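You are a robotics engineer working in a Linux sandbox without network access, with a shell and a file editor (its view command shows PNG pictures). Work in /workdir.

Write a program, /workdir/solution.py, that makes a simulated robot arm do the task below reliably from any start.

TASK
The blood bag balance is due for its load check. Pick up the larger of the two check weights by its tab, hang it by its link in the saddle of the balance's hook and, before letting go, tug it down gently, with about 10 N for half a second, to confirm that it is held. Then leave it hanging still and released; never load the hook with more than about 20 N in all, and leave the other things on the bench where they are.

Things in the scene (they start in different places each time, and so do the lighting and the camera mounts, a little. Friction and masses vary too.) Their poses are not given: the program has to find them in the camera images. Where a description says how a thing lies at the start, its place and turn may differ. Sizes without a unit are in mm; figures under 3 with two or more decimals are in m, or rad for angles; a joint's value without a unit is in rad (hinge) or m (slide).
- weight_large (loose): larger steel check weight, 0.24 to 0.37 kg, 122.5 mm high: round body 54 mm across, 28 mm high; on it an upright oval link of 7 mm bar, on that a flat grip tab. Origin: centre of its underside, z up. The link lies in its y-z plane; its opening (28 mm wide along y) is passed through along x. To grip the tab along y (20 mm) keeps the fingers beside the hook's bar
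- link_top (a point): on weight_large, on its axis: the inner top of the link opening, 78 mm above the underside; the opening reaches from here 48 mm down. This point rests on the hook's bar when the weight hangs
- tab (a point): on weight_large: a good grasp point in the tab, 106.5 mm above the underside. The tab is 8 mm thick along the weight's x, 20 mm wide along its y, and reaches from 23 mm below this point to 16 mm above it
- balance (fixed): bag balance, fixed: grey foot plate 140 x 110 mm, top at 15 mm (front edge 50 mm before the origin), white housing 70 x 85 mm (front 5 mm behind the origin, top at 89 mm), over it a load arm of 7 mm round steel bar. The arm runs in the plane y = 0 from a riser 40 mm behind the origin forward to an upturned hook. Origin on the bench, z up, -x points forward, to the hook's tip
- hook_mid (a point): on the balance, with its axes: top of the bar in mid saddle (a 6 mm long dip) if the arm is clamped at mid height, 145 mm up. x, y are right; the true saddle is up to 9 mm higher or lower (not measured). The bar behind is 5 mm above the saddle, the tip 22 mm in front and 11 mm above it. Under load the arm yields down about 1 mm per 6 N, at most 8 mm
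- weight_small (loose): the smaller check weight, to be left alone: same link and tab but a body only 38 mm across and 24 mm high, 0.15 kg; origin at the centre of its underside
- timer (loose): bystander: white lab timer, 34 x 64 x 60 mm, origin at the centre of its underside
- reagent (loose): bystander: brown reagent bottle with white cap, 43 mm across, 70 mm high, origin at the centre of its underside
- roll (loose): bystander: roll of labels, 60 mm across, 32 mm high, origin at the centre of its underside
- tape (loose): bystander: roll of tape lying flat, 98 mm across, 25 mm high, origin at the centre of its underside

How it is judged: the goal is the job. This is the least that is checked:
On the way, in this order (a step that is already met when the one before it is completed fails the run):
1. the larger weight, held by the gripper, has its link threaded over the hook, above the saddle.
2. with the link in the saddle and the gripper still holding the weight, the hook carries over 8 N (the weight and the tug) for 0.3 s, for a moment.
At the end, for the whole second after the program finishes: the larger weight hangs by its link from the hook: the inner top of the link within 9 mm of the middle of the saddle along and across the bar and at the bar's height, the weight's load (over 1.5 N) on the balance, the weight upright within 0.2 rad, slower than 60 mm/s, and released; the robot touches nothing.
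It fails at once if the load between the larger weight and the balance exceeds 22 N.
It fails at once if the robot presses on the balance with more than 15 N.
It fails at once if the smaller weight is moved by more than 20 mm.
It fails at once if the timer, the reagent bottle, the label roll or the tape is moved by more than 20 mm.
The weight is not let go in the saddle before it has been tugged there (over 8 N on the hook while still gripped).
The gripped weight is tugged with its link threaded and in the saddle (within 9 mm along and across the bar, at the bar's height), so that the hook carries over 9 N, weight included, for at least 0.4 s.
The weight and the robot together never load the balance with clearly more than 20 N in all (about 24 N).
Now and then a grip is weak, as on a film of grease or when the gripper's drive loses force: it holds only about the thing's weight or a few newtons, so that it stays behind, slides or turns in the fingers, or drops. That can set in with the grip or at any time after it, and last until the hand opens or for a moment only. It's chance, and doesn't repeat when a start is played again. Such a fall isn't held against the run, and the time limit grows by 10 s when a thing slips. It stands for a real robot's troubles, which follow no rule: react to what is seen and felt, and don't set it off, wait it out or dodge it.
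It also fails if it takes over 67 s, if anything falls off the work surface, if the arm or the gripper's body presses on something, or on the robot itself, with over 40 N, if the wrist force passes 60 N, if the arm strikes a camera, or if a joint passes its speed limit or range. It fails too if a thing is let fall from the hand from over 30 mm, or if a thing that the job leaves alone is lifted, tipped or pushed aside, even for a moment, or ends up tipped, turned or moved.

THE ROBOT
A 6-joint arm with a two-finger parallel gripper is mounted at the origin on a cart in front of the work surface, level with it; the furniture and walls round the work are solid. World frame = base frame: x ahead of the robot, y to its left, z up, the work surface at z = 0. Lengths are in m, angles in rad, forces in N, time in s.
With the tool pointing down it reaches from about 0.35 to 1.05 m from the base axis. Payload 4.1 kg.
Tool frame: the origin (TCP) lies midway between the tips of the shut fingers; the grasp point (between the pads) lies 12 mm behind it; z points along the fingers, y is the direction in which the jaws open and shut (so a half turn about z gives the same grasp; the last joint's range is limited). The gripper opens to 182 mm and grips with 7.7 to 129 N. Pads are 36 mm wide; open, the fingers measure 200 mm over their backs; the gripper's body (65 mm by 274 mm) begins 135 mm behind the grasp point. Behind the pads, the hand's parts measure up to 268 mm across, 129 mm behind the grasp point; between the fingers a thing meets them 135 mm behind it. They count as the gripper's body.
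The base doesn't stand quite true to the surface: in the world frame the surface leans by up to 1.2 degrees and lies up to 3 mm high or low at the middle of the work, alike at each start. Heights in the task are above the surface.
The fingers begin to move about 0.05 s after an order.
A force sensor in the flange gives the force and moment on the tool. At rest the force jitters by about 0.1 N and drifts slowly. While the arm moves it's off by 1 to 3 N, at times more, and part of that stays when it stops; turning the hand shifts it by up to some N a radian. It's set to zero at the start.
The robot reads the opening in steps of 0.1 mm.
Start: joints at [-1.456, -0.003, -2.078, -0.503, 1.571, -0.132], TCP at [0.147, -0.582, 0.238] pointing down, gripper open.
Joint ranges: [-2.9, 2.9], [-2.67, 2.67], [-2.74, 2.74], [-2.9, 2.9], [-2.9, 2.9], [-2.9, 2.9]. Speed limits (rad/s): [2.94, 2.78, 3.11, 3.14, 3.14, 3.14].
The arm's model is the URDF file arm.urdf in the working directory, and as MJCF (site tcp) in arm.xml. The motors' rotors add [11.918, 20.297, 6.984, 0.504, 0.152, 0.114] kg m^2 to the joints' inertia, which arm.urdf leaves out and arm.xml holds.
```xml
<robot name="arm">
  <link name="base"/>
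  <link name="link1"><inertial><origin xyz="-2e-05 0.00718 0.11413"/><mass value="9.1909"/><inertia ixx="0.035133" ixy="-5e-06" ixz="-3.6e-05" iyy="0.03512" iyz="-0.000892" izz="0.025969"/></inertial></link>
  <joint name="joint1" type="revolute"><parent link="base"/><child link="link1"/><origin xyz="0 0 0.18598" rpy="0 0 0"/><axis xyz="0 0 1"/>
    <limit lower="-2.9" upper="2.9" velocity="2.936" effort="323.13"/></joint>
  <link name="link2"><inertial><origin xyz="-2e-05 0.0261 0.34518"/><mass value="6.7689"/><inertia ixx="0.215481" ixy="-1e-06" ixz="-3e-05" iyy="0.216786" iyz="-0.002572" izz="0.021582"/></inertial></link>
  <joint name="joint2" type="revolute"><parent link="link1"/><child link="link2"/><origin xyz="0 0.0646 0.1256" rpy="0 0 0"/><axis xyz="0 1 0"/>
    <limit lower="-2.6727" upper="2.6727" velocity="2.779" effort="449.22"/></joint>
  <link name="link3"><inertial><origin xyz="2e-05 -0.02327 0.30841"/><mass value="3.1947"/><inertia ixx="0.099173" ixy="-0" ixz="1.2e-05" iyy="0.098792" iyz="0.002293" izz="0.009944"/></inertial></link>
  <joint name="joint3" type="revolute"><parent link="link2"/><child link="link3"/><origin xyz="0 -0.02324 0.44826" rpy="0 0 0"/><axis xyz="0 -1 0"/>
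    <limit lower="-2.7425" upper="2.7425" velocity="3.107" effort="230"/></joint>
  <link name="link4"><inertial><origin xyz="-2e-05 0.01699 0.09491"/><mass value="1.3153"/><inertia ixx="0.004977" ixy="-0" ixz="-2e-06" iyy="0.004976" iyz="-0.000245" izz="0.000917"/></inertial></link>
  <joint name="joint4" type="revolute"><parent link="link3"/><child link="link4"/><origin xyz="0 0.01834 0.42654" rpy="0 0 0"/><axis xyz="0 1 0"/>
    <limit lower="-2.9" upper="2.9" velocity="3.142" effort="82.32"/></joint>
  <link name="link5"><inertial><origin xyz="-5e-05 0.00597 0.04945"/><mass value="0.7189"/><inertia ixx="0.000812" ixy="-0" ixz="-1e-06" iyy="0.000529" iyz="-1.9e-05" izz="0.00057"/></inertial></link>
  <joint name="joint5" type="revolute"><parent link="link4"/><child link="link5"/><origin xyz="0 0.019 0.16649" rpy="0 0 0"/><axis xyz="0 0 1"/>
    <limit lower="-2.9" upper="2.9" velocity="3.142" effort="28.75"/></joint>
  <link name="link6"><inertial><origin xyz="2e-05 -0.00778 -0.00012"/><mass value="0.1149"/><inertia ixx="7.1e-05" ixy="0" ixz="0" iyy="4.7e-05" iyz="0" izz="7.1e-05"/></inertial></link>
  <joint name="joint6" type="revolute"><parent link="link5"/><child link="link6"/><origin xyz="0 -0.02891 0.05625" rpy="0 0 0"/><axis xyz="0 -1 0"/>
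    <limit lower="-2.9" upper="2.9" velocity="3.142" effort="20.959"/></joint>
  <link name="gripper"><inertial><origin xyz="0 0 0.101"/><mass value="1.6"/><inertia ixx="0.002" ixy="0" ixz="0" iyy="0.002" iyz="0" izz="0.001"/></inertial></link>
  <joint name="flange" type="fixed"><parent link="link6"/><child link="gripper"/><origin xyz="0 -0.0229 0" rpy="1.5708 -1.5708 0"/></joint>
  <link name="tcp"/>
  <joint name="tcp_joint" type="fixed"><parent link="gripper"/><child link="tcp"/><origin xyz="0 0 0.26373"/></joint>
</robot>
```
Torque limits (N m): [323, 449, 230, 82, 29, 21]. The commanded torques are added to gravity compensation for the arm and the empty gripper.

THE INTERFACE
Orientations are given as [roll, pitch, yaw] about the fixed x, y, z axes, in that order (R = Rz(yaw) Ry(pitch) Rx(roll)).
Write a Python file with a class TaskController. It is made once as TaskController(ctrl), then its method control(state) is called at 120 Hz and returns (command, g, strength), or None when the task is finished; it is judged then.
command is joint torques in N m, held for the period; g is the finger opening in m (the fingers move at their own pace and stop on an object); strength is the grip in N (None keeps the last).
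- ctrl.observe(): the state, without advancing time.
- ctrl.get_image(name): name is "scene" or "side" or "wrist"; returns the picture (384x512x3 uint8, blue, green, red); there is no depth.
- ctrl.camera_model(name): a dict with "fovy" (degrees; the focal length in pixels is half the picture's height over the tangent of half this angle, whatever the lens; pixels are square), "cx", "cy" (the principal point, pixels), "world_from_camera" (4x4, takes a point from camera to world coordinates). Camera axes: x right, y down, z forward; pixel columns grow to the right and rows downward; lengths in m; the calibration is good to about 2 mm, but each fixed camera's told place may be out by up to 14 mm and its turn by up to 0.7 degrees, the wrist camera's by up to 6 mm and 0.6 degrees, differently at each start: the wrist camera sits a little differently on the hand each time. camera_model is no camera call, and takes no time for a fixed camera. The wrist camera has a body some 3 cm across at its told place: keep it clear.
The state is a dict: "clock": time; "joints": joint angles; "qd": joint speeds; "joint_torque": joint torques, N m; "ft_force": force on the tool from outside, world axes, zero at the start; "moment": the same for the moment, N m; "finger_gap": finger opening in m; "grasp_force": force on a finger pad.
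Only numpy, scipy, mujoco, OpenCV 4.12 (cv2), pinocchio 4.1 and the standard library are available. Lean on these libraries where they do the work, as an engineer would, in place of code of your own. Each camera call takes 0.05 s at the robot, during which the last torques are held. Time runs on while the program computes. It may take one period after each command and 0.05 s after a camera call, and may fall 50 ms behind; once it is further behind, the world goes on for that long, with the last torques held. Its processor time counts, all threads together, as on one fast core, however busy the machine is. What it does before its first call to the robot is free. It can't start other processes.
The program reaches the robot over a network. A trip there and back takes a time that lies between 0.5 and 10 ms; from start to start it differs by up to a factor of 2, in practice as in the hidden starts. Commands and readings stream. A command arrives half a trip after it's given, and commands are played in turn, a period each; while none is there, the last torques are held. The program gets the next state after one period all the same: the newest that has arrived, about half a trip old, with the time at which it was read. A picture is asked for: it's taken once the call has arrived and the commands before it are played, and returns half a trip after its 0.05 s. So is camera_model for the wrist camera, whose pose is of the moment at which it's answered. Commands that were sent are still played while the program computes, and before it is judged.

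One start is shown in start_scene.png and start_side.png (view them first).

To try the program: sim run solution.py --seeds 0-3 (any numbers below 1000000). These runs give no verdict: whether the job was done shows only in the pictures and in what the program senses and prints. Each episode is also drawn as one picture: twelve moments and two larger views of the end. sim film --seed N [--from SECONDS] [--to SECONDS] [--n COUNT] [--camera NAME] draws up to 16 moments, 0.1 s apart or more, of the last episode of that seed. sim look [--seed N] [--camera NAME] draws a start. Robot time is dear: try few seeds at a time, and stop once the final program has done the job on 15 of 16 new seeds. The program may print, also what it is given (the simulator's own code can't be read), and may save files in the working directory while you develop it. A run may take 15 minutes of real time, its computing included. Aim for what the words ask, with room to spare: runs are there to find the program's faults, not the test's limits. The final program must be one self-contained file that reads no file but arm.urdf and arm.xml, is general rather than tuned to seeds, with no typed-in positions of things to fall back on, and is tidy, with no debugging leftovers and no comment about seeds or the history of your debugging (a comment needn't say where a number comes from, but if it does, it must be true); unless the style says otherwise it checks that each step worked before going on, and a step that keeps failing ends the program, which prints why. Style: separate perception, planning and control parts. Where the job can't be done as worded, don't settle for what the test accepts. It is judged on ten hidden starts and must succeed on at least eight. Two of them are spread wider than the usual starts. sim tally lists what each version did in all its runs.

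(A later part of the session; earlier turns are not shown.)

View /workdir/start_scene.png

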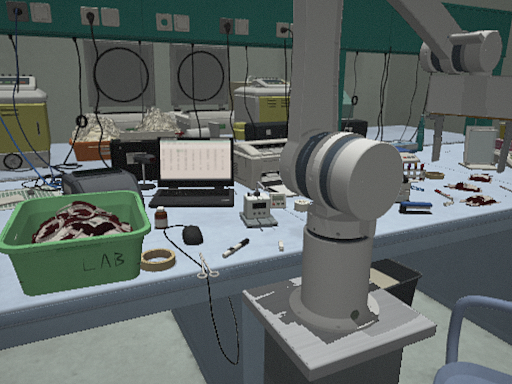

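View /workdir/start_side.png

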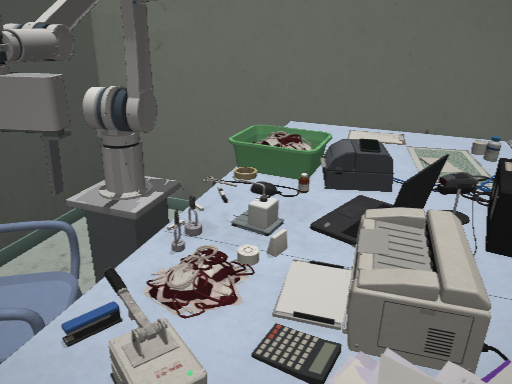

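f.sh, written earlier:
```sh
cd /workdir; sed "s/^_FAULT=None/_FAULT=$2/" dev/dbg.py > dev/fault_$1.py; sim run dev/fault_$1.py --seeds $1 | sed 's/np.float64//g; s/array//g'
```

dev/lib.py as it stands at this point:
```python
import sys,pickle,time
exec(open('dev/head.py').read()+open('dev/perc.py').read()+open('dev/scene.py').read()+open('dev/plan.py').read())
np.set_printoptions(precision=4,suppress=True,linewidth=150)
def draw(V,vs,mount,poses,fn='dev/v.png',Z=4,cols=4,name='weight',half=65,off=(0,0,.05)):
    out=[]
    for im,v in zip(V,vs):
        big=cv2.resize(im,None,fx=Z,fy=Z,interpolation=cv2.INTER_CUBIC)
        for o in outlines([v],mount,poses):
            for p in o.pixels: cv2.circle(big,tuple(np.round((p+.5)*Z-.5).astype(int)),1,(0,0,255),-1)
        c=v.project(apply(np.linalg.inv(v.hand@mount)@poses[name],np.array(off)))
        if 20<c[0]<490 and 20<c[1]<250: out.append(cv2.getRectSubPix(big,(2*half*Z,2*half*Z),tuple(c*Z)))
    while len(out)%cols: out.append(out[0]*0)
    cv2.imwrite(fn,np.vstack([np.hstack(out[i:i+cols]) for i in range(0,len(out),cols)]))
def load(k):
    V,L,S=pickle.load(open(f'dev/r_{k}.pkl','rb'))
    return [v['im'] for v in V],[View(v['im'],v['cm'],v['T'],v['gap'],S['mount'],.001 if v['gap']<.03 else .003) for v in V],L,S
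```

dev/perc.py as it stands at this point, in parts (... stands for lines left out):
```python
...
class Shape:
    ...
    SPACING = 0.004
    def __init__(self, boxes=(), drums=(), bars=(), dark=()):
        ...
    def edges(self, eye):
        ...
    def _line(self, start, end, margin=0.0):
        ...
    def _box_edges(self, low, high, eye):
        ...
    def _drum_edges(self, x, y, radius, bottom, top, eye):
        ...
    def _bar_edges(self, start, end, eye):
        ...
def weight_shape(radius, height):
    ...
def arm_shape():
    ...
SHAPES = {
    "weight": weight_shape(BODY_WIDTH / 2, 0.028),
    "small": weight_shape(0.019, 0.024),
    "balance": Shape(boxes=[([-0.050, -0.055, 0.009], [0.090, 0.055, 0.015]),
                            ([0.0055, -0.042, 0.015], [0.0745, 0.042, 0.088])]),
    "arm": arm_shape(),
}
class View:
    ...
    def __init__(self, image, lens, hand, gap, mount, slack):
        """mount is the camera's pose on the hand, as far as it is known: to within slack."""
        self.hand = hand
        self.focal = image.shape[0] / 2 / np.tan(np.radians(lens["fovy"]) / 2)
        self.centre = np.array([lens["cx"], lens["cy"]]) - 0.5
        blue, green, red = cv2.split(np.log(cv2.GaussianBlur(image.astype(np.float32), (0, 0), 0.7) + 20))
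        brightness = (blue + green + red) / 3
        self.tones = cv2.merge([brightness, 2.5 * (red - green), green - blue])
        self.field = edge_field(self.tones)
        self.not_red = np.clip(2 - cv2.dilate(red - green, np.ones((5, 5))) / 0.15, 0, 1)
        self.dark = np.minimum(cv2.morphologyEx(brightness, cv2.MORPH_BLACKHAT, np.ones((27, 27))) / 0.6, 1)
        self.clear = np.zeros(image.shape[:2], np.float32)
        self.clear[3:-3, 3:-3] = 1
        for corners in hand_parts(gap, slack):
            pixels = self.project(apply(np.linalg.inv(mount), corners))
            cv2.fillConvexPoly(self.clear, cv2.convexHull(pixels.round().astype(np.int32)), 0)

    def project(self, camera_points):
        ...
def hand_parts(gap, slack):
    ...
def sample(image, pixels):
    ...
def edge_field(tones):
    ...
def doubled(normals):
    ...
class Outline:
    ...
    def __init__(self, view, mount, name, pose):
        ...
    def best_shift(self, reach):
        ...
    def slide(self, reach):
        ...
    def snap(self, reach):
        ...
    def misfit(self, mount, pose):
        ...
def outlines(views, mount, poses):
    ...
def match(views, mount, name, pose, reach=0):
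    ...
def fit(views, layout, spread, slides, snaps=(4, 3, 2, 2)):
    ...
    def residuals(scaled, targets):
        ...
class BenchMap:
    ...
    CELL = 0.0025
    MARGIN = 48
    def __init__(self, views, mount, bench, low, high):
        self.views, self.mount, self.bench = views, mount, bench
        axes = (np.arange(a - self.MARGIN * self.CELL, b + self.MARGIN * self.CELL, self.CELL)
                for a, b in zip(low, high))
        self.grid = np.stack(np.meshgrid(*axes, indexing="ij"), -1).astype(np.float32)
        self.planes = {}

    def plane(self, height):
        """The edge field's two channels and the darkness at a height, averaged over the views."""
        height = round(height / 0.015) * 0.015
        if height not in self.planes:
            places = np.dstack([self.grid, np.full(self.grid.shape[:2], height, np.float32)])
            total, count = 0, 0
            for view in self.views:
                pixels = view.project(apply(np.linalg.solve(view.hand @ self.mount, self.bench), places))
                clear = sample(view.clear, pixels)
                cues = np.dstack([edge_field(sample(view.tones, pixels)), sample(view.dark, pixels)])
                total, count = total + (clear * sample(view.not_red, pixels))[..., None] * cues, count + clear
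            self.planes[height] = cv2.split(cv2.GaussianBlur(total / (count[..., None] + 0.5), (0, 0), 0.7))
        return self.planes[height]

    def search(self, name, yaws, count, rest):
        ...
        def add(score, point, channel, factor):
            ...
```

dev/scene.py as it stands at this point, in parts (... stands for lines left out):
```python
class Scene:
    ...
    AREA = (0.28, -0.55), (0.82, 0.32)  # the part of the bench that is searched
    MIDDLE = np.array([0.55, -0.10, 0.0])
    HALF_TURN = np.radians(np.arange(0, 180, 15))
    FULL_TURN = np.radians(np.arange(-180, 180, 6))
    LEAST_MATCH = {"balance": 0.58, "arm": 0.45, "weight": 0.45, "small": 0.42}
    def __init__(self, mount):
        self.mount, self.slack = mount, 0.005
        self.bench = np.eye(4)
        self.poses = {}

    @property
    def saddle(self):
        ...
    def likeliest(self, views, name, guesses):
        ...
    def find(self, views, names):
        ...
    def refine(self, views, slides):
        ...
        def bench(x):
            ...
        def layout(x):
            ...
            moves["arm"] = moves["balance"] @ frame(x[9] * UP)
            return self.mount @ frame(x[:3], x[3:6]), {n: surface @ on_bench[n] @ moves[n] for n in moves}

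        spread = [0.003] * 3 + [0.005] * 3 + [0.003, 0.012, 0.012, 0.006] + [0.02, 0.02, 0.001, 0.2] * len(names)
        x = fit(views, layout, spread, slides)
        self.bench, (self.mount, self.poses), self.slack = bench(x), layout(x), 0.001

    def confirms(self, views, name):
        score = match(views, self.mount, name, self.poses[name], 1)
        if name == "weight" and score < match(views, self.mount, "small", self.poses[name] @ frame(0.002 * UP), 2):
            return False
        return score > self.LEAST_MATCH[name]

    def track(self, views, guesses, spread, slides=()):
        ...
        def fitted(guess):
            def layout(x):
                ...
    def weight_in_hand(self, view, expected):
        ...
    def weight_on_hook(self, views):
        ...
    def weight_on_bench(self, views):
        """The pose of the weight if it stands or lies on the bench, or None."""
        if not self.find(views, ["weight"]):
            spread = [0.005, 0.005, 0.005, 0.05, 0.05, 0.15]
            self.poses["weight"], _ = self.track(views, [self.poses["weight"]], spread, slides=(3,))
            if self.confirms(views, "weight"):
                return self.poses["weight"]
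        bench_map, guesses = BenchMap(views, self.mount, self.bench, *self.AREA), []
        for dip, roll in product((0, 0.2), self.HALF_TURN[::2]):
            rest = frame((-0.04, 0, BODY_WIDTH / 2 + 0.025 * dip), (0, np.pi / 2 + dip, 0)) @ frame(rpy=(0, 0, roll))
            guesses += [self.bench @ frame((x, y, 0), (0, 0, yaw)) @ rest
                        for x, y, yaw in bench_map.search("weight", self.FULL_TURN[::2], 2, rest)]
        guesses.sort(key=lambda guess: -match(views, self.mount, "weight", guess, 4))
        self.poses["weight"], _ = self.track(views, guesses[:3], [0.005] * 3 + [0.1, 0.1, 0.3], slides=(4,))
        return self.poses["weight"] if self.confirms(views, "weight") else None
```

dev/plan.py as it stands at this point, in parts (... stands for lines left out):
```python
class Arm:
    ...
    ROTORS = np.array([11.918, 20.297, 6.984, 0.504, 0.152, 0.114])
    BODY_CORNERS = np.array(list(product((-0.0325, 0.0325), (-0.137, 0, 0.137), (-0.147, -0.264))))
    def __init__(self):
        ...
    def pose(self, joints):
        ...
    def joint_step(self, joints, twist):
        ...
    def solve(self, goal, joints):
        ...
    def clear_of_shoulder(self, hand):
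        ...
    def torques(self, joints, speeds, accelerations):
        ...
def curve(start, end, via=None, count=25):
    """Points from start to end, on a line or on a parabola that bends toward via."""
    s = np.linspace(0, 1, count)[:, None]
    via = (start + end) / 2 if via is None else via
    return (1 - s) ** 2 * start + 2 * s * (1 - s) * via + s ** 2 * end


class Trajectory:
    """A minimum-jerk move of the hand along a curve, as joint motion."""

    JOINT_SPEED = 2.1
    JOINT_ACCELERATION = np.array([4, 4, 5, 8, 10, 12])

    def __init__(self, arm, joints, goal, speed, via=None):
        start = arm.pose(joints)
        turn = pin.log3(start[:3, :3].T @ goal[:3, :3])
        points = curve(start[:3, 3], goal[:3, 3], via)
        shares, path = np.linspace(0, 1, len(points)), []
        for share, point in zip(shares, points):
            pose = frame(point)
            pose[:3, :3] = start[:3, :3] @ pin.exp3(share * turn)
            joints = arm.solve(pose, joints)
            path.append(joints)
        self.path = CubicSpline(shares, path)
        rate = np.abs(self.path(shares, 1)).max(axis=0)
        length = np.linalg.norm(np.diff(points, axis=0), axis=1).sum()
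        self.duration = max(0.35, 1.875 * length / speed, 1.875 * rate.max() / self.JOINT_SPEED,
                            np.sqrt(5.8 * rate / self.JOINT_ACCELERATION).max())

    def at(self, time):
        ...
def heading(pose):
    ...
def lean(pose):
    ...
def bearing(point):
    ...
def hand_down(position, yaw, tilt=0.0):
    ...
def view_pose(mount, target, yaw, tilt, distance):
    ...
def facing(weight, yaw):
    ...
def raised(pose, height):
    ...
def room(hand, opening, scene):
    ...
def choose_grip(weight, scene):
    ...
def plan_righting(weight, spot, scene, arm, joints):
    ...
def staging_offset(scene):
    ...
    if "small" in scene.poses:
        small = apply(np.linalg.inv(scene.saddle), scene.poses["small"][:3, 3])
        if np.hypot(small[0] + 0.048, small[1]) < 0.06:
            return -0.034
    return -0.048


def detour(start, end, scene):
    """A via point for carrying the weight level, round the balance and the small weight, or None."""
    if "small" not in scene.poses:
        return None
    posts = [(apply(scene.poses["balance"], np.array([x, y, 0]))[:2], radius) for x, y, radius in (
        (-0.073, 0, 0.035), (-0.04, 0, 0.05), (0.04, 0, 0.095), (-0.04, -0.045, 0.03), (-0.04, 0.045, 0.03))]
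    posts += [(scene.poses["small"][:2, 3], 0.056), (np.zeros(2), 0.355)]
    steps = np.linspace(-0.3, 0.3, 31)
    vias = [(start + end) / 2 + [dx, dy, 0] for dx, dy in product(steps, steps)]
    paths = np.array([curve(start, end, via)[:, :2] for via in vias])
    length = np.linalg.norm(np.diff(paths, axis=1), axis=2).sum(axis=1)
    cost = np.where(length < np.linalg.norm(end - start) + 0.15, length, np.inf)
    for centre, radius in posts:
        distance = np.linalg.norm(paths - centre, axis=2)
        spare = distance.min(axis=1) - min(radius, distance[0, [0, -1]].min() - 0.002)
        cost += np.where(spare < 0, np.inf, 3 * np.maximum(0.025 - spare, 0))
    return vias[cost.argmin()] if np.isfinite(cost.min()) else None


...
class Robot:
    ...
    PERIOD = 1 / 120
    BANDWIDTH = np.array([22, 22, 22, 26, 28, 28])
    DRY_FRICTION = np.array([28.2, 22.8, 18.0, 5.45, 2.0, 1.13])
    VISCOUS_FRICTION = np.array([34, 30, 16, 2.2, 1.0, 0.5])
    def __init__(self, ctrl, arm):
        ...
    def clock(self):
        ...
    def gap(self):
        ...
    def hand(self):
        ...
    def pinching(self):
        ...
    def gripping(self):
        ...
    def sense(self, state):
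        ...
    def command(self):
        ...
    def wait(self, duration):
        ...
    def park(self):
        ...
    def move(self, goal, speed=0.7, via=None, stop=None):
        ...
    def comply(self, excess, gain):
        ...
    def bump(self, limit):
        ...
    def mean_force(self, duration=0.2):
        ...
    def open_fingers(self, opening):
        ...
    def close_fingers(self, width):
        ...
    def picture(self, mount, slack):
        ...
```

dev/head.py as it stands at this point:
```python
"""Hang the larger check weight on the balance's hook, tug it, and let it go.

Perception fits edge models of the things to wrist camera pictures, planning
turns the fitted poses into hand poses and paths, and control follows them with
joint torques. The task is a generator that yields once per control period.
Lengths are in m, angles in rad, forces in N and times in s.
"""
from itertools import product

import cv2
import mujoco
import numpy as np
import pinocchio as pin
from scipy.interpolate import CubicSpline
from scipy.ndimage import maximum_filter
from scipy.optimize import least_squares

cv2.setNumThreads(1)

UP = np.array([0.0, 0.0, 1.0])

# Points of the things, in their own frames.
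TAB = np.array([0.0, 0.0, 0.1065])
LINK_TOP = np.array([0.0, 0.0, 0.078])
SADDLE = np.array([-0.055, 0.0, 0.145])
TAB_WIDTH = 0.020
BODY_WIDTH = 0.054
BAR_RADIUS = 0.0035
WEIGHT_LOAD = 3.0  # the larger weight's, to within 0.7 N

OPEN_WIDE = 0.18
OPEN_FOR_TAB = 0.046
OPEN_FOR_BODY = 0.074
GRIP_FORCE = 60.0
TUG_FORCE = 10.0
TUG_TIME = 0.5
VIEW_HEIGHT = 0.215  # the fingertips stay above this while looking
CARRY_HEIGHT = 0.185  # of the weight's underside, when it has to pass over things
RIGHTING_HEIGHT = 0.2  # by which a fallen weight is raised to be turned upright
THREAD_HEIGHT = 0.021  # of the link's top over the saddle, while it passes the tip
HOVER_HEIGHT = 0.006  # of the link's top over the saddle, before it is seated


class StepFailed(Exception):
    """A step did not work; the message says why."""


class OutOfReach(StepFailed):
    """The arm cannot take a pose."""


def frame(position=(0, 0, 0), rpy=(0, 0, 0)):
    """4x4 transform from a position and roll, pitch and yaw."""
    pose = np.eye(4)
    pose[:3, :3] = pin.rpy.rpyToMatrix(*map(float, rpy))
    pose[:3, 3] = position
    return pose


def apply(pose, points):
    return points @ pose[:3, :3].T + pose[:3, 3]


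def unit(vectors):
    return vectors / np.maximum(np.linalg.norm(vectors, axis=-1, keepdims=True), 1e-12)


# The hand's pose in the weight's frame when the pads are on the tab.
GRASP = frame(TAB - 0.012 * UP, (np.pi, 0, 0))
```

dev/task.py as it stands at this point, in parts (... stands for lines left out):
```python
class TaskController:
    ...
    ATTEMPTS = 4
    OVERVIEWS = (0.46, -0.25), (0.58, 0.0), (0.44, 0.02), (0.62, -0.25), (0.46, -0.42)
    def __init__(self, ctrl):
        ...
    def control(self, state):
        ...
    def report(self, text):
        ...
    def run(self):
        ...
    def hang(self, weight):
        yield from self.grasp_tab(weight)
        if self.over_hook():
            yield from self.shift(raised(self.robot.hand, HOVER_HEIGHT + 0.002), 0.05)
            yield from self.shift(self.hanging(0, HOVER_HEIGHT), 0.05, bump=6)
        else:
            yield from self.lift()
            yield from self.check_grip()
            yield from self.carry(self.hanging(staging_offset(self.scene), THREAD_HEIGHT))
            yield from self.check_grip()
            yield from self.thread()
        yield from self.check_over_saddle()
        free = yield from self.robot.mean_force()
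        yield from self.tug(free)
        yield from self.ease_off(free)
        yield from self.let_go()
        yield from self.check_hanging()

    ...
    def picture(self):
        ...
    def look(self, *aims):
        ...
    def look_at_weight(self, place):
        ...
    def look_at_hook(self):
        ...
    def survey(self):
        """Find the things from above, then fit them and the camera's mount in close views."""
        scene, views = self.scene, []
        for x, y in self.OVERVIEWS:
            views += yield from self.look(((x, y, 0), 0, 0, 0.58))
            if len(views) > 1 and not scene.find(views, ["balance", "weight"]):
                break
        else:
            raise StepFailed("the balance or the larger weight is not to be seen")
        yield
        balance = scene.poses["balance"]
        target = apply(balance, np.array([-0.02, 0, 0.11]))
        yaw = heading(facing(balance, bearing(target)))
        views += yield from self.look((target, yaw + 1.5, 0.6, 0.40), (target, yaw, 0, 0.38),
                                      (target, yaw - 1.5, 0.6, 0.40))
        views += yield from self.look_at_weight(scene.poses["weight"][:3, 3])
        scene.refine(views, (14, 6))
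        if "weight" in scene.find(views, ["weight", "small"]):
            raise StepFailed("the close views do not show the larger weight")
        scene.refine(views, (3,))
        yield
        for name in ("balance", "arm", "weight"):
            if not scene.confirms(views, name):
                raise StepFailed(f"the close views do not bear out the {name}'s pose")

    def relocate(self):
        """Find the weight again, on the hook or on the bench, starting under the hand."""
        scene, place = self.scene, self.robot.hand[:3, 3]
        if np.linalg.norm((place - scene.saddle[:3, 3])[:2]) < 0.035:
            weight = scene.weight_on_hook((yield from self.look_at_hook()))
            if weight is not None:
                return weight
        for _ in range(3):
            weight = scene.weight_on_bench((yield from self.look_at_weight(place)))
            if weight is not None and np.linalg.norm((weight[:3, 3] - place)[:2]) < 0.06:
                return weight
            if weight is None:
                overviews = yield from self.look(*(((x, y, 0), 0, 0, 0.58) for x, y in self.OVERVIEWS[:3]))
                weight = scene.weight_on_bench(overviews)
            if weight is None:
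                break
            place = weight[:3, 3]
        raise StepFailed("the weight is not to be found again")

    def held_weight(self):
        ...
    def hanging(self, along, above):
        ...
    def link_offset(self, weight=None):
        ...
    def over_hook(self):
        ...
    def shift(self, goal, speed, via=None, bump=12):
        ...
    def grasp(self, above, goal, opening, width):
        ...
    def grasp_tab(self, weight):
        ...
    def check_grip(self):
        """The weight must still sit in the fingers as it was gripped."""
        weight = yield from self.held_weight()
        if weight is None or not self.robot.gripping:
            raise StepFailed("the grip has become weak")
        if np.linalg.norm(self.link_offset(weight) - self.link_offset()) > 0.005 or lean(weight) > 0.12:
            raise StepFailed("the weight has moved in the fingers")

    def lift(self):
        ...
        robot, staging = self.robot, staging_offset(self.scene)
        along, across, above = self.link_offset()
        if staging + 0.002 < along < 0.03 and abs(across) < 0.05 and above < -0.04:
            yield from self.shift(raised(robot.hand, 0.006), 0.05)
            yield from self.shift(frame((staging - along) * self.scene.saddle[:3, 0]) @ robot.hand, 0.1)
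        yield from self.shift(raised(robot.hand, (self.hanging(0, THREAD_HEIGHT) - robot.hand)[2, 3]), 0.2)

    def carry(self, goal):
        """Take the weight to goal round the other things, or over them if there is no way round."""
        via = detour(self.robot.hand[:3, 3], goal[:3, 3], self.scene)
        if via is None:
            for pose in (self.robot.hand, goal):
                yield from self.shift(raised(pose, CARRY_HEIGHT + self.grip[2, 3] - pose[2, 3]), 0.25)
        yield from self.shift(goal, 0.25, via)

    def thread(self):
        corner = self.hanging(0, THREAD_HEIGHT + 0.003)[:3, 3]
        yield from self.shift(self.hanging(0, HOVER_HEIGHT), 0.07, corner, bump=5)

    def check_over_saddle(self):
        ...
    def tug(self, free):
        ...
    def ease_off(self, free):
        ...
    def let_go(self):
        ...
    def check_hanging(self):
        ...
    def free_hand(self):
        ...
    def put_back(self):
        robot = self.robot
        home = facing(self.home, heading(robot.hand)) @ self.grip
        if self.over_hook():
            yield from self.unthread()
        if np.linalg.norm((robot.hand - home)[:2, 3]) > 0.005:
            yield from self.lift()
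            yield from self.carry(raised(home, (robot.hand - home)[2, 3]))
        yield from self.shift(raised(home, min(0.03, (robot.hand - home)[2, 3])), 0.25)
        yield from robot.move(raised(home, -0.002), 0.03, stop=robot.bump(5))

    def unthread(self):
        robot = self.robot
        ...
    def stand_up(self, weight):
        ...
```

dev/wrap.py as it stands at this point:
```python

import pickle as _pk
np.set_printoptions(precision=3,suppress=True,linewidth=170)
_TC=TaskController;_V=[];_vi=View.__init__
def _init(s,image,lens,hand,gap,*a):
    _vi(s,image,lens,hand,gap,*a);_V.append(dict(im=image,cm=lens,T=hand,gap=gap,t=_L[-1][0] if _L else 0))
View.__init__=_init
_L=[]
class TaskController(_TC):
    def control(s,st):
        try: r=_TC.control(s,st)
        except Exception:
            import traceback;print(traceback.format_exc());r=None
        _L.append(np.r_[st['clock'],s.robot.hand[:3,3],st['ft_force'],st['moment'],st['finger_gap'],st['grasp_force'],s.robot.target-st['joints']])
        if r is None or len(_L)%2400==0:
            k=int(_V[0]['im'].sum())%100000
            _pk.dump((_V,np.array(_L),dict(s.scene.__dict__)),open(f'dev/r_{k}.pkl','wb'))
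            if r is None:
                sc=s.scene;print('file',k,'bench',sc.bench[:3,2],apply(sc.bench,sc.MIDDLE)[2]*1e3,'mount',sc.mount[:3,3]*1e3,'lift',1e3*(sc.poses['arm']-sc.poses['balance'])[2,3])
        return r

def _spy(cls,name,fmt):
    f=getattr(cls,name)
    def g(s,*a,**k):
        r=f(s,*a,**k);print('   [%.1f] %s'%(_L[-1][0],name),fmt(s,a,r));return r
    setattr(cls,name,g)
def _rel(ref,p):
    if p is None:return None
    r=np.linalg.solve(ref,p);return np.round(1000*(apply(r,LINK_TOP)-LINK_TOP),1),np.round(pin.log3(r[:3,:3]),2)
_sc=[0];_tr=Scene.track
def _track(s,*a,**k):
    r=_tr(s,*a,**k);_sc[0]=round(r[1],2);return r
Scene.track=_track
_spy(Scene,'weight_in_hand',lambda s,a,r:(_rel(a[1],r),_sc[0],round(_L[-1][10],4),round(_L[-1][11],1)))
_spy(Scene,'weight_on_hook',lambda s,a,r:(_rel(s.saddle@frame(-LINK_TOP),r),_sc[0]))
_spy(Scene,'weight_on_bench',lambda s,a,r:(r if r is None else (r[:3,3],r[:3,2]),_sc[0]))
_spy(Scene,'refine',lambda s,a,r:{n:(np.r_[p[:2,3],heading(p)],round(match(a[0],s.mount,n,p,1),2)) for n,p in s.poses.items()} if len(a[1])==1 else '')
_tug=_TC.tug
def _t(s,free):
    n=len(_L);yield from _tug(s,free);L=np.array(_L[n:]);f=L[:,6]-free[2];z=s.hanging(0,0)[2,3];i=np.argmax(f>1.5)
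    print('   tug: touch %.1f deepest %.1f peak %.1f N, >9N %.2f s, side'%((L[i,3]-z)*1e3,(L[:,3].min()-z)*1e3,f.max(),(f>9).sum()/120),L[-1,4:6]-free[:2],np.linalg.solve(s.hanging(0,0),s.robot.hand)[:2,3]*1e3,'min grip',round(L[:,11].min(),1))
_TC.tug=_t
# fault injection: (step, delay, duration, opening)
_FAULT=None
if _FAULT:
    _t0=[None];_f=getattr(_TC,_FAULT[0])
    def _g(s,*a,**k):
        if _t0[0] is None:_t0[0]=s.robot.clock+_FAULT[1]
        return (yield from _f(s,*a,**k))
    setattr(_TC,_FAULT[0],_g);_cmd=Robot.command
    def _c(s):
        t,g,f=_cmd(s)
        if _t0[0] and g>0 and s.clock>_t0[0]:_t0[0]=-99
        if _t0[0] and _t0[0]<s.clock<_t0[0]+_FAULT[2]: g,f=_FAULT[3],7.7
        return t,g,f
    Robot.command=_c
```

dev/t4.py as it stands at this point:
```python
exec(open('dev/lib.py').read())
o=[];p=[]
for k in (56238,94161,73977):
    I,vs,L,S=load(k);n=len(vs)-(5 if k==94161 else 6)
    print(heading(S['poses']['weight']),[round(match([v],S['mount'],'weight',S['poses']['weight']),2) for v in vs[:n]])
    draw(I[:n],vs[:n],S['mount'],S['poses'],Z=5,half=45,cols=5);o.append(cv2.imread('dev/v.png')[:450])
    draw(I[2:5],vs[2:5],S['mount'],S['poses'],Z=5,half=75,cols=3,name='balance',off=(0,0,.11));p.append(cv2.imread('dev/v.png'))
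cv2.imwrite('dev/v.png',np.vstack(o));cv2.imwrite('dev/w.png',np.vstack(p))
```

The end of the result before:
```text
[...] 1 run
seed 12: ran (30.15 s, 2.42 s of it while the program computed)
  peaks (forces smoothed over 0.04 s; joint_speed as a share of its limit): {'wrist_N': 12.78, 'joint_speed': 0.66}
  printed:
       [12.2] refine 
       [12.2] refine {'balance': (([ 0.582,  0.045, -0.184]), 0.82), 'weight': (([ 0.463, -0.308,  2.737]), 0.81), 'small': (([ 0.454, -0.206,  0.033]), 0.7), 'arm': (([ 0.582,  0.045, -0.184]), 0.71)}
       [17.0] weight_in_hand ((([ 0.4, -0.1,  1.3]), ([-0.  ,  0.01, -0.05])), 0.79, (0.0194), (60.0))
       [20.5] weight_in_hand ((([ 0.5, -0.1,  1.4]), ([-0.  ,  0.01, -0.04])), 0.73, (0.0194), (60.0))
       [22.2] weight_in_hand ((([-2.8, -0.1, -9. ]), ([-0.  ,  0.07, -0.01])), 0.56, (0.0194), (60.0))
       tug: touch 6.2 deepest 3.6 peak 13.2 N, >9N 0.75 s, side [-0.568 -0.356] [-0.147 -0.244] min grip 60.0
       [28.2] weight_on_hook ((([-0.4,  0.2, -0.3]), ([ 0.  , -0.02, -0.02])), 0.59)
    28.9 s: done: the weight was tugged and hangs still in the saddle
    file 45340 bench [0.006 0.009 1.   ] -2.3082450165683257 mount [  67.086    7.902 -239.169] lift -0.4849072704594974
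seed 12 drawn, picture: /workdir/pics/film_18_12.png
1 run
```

```bash
cd /workdir && sim film --seed 10 --from 18.7 --to 22 --n 16 --camera side; python - <<'E'
import pickle,numpy as np,cv2
V,L,S=pickle.load(open('dev/r_56211.pkl','rb'));print([round(v['t'],1) for v in V])
W,L,S=pickle.load(open('dev/r_20017.pkl','rb'))
im=[v['im'][:270] for v in V[8:13]]+[v['im'][:270] for v in W[9:13]]
cv2.imwrite('dev/v.png',np.vstack([np.hstack(im[i:i+3]) for i in (0,3,6)]))
E
```

View /workdir/dev/v.png

View /workdir/pics/film_16_10.png

```text
picture: /workdir/pics/part_1_10.png
[np.float64(1.3), np.float64(2.4), np.float64(4.8), np.float64(7.0), np.float64(9.1), np.float64(10.4), np.float64(12.5), np.float64(17.9), np.float64(21.7), np.float64(23.8), np.float64(26.1), np.float64(27.2), np.float64(28.2), np.float64(31.6), np.float64(33.5), np.float64(36.1), np.float64(37.3), np.float64(38.2), np.float64(41.7), np.float64(43.6), np.float64(46.0), np.float64(47.2), np.float64(48.2)]
```

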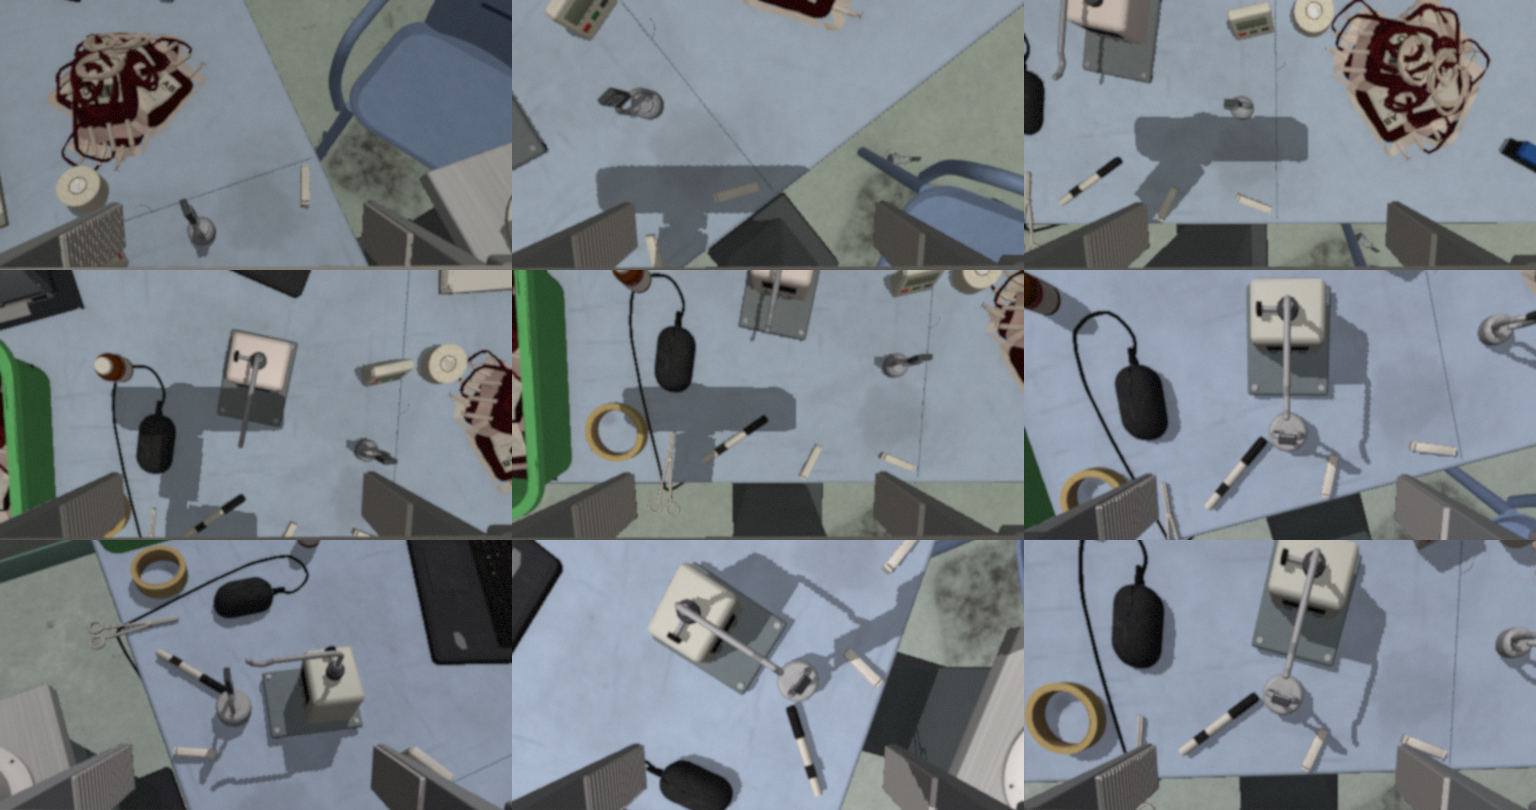

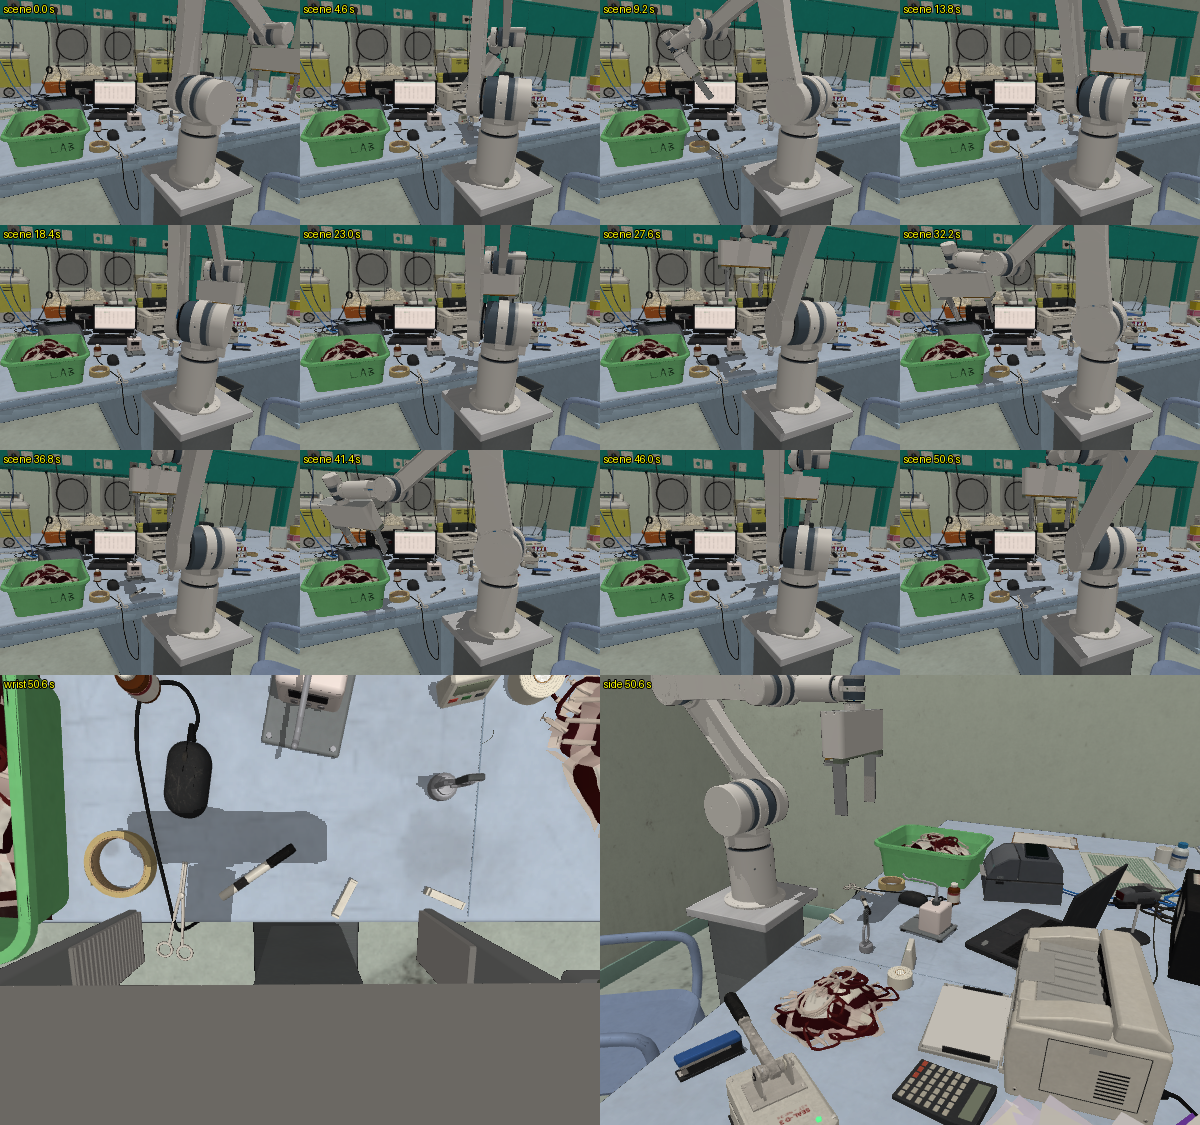

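```bash
cd /workdir && cat > dev/drop.py <<'E'
import mujoco,numpy as np
m=mujoco.MjModel.from_xml_string('''<mujoco><option timestep="0.001" cone="elliptic"/><default><geom friction="0.8" solref="0.006 1"/></default><worldbody><geom type="plane" size="1 1 .1"/>
<body><freejoint/><geom type="cylinder" size=".027 .014" pos="0 0 .014" mass=".255"/><geom type="box" size=".0035 .021 .028" pos="0 0 .056" mass=".025"/><geom type="box" size=".004 .01 .02" pos="0 0 .103" mass=".02"/></body></worldbody></mujoco>''')
d=mujoco.MjData(m);r=np.random.default_rng(0)
for h in (.035,.05,.088,.185):
  out=[]
  for v in (0.05,.15,.25):
    n=0
    for i in range(60):
        mujoco.mj_resetData(m,d);d.qpos[2]=h;d.qvel[0]=v;d.qvel[3:5]=r.normal(0,2.5,2)
        mujoco.mj_step(m,d,1200);n+=d.xmat[1,8]<.7
    out.append(round(n/60,2))
  print(h,out)
E
python dev/drop.py
```

View /workdir/pics/part_1_10.png

```text
0.035 [np.float64(0.0), np.float64(0.02), np.float64(0.0)]
0.05 [np.float64(0.02), np.float64(0.0), np.float64(0.0)]
0.088 [np.float64(0.05), np.float64(0.03), np.float64(0.35)]
0.185 [np.float64(0.3), np.float64(0.45), np.float64(0.68)]
```

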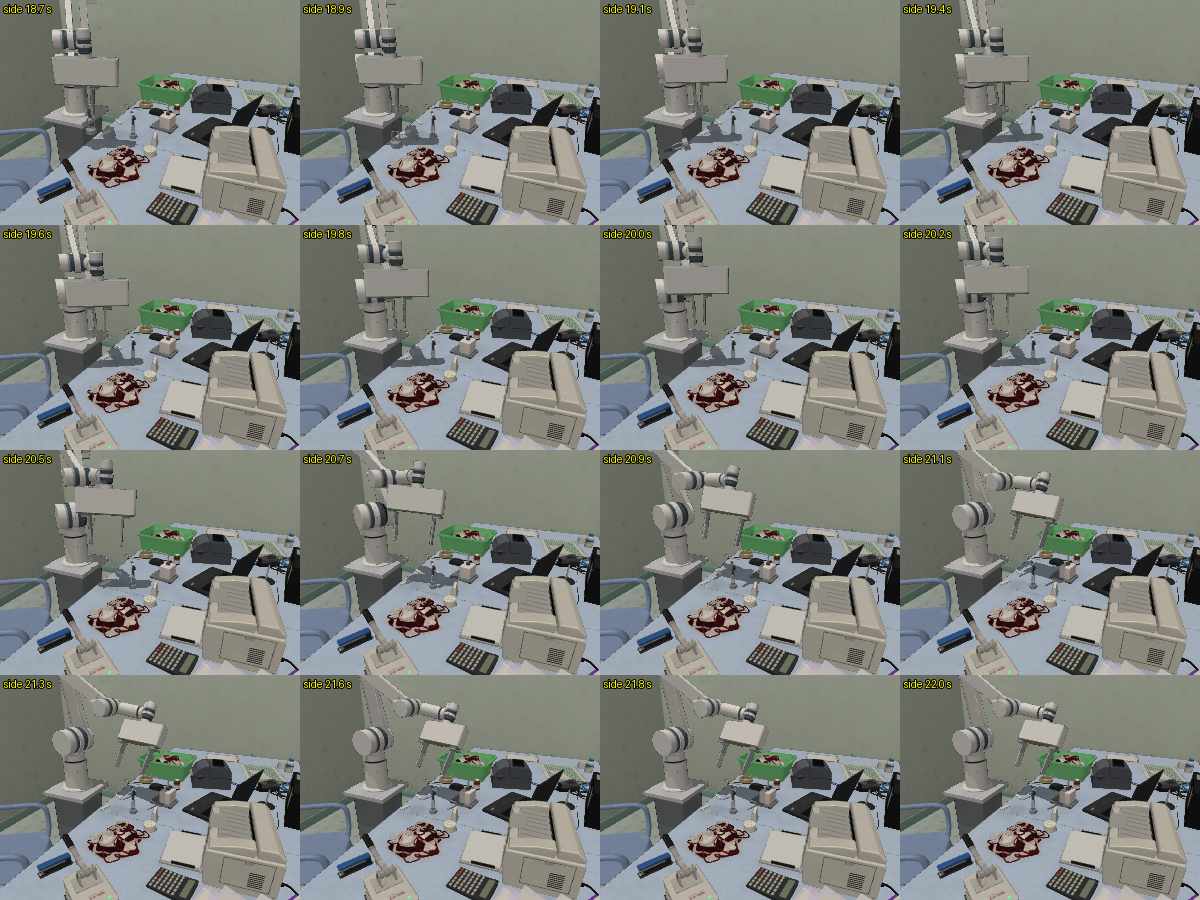

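```bash
cd /workdir && python - <<'E'
def rep(f,*pairs):
    s=open(f).read()
    for a,b in pairs:
        assert a in s,(f,a)
        s=s.replace(a,b)
    open(f,'w').write(s)
rep('dev/perc.py',("        self.not_red =","        self.blueness = blue - red\n        self.not_red ="),
('''            places = np.dstack([self.grid, np.full(self.grid.shape[:2], height, np.float32)])
            total, count = 0, 0
            for view in self.views:
                pixels = view.project(apply(np.linalg.solve(view.hand @ self.mount, self.bench), places))
''','''            total, count = 0, 0
            for view, pixels in self.projections(height):
'''),
('''    def plane(self, height):''','''    def projections(self, height):
        """Each view, with the pixels at which it shows the grid at a height."""
        places = np.dstack([self.grid, np.full(self.grid.shape[:2], height, np.float32)])
        for view in self.views:
            yield view, view.project(apply(np.linalg.solve(view.hand @ self.mount, self.bench), places))

    def clearance(self, height, vacated):
        """Distance to what may be taller than height, as a function of (x, y).

        A place counts as free if a view sees the blue bench through it, or if it is about to be vacated.
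        """
        free = np.linalg.norm(self.grid - vacated[:2], axis=2) < 0.04
        for view, pixels in self.projections(height):
            clear, blueness = sample(view.clear, pixels) > 0.99, sample(view.blueness, pixels)
            free |= clear & (blueness > max(0.06, 0.6 * np.percentile(blueness[clear], 70)))
        free = cv2.medianBlur(free.astype(np.uint8), 3)
        distance = self.CELL * cv2.distanceTransform(free, cv2.DIST_L2, 5)
        return lambda places: sample(distance, ((places - self.grid[0, 0]) / self.CELL)[..., ::-1])

    def plane(self, height):'''))
rep('dev/scene.py',("        self.poses = {}\n","        self.poses = {}\n        self.clearance = None\n"),
("    def confirms(self, views, name):",'''    def map_free_bench(self, views):
        bench_map = BenchMap(views, self.mount, self.bench, *self.AREA)
        self.clearance = bench_map.clearance(0.025, self.poses["weight"][:3, 3])

    def confirms(self, views, name):'''),
("spread = [0.005, 0.005, 0.005, 0.05, 0.05, 0.15]","spread = [0.005, 0.005, 0.002, 0.04, 0.04, 0.15]"),
('''        self.poses["weight"], _ = self.track(views, guesses[:3], [0.005] * 3 + [0.1, 0.1, 0.3], slides=(4,))
        return self.poses["weight"] if self.confirms(views, "weight") else None''','''        self.poses["weight"], score = self.track(views, guesses[:3], [0.005] * 3 + [0.1, 0.1, 0.3], slides=(4,))
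        return self.poses["weight"] if score > 0.5 and self.confirms(views, "weight") else None'''))
rep('dev/plan.py',("def detour(start, end, scene):","def detour(start, end, scene, low=False):"),
('''    """A via point for carrying the weight level, round the balance and the small weight, or None."""''','''    """A via point for carrying the weight round the balance and the small weight, or None.

    A low route has to keep to bare bench as well.
    """'''),
("    return vias[cost.argmin()]","    if low:\n        cost[scene.clearance(paths).min(axis=1) < BODY_WIDTH / 2 + 0.008] = np.inf\n    return vias[cost.argmin()]"),
("    JOINT_SPEED = 2.1\n","    SPEED_SHARE = 0.8  # of the joints' limits\n"),
("1.875 * rate.max() / self.JOINT_SPEED,","1.875 * (rate / arm.model.velocityLimit).max() / self.SPEED_SHARE,"),
("self.duration = max(0.35, 1.875 * length / speed, 1.875","self.duration = max(0.35, 1.875 * length / speed,\n                            1.875"))
rep('dev/head.py',("CARRY_HEIGHT = 0.185  # of the weight's underside, when it has to pass over things","LOW_CARRY = 0.045  # height of the weight's underside over bare bench; it rarely topples if it falls from here\nHIGH_CARRY = 0.18  # the same, when it has to pass over things"))
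rep('dev/task.py',("CARRY_HEIGHT","HIGH_CARRY"),
('''            yield from self.lift()
            yield from self.check_grip()
            yield from self.carry(self.hanging(staging_offset(self.scene), THREAD_HEIGHT))
            yield from self.check_grip()
            yield from self.thread()
        yield from self.check_over_saddle()
        free = yield from self.robot.mean_force()
''','''            yield from self.bring_to_hook()
            staged = self.robot.force
            yield from self.thread()
        yield from self.check_over_saddle()
        free = yield from self.robot.mean_force()
        if staged is not None and free[2] > staged[2] + 1.5:  # the link already bears on the hook
            free = staged
'''),
("        yield from self.grasp_tab(weight)\n","        yield from self.grasp_tab(weight)\n        staged = None\n"),
("        scene.refine(views, (3,))\n","        scene.refine(views, (3,))\n        scene.map_free_bench(views)\n"),
('''    def carry(self, goal):''','''    def bring_to_hook(self):
        """Take the weight from the bench to just before the hook's tip, low where the bench is bare."""
        goal = self.hanging(staging_offset(self.scene), THREAD_HEIGHT)
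        start = raised(self.robot.hand, LOW_CARRY)
        via = detour(start[:3, 3], goal[:3, 3], self.scene, low=True)
        if via is not None and np.allclose(self.grip, GRASP) and np.linalg.norm((goal - start)[:2, 3]) > 0.08:
            yield from self.shift(start, 0.15)
            yield from self.check_grip()
            yield from self.shift(goal, 0.2, np.r_[via[:2], start[2, 3] - 0.008])
        else:
            yield from self.lift()
            yield from self.check_grip()
            yield from self.carry(goal)
        yield from self.check_grip()

    def carry(self, goal):'''),
("        yield from self.shift(goal, 0.25, via)","        yield from self.shift(goal, 0.17, via)"),
("HOVER_HEIGHT), 0.07, corner","HOVER_HEIGHT), 0.05, corner"),
('''        if np.linalg.norm(self.link_offset(weight) - self.link_offset()) > 0.005 or lean(weight) > 0.12:
''','''        moved = self.link_offset(weight) - self.link_offset()
        if np.hypot(*moved[:2]) > 0.004 or not -0.006 < moved[2] < 0.009 or lean(weight) > 0.12:
'''),
('''        scene, place = self.scene, self.robot.hand[:3, 3]
''','''        scene, place, views = self.scene, self.robot.hand[:3, 3], []
'''),
('''            weight = scene.weight_on_hook((yield from self.look_at_hook()))
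            if weight is not None:
                return weight
        for _ in range(3):
            weight = scene.weight_on_bench((yield from self.look_at_weight(place)))
''','''            views = yield from self.look_at_hook()
            weight = scene.weight_on_hook(views)
            if weight is not None:
                return weight
        for _ in range(3):
            views = views or (yield from self.look_at_weight(place))
            weight, views = scene.weight_on_bench(views), []
'''))
rep('dev/wrap.py',("dict(s.scene.__dict__)","{a:b for a,b in s.scene.__dict__.items() if a!='clearance'}"),
("_tug=_TC.tug","_d0=detour\ndef detour(*a,**k):\n    r=_d0(*a,**k);print('   detour',k,r);return r\n_tug=_TC.tug"))
E
cat > dev/t8.py <<'E'
exec(open('dev/lib.py').read())
import glob
out=[]
for f in sorted(glob.glob('dev/r_*.pkl')):
    I,vs,L,S=load(f[6:-4]);sc=Scene(S['mount']);sc.__dict__.update(S);vs=vs[:7]
    if sc.find(vs,['weight','small']): print('missing',f);continue
    sc.map_free_bench(vs)
    g=np.stack(np.meshgrid(np.arange(.75,.25,-.0015),np.arange(.25,-.5,-.0015),indexing='ij'),-1)
    d=sc.clearance(g);im=np.dstack([np.where(d<.001,0,np.where(d<.035,150,255)).astype(np.uint8)]*3).copy()
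    a=sc.poses['weight'][:3,3];b=apply(sc.saddle,np.array([staging_offset(sc),0,0]))
    for low,c in ((False,(0,0,255)),(True,(0,160,0))):
        v=detour(a,b,sc,low)
        if v is not None:
            for p in curve(a,b,v): cv2.circle(im,(int((.25-p[1])/.0015),int((.75-p[0])/.0015)),3,c,-1)
    out.append(im)
while len(out)%4: out.append(out[0]*0)
cv2.imwrite('dev/v.png',np.vstack([np.hstack(out[i:i+4]) for i in range(0,len(out),4)]))
E
python dev/t8.py
```

View /workdir/dev/v.png

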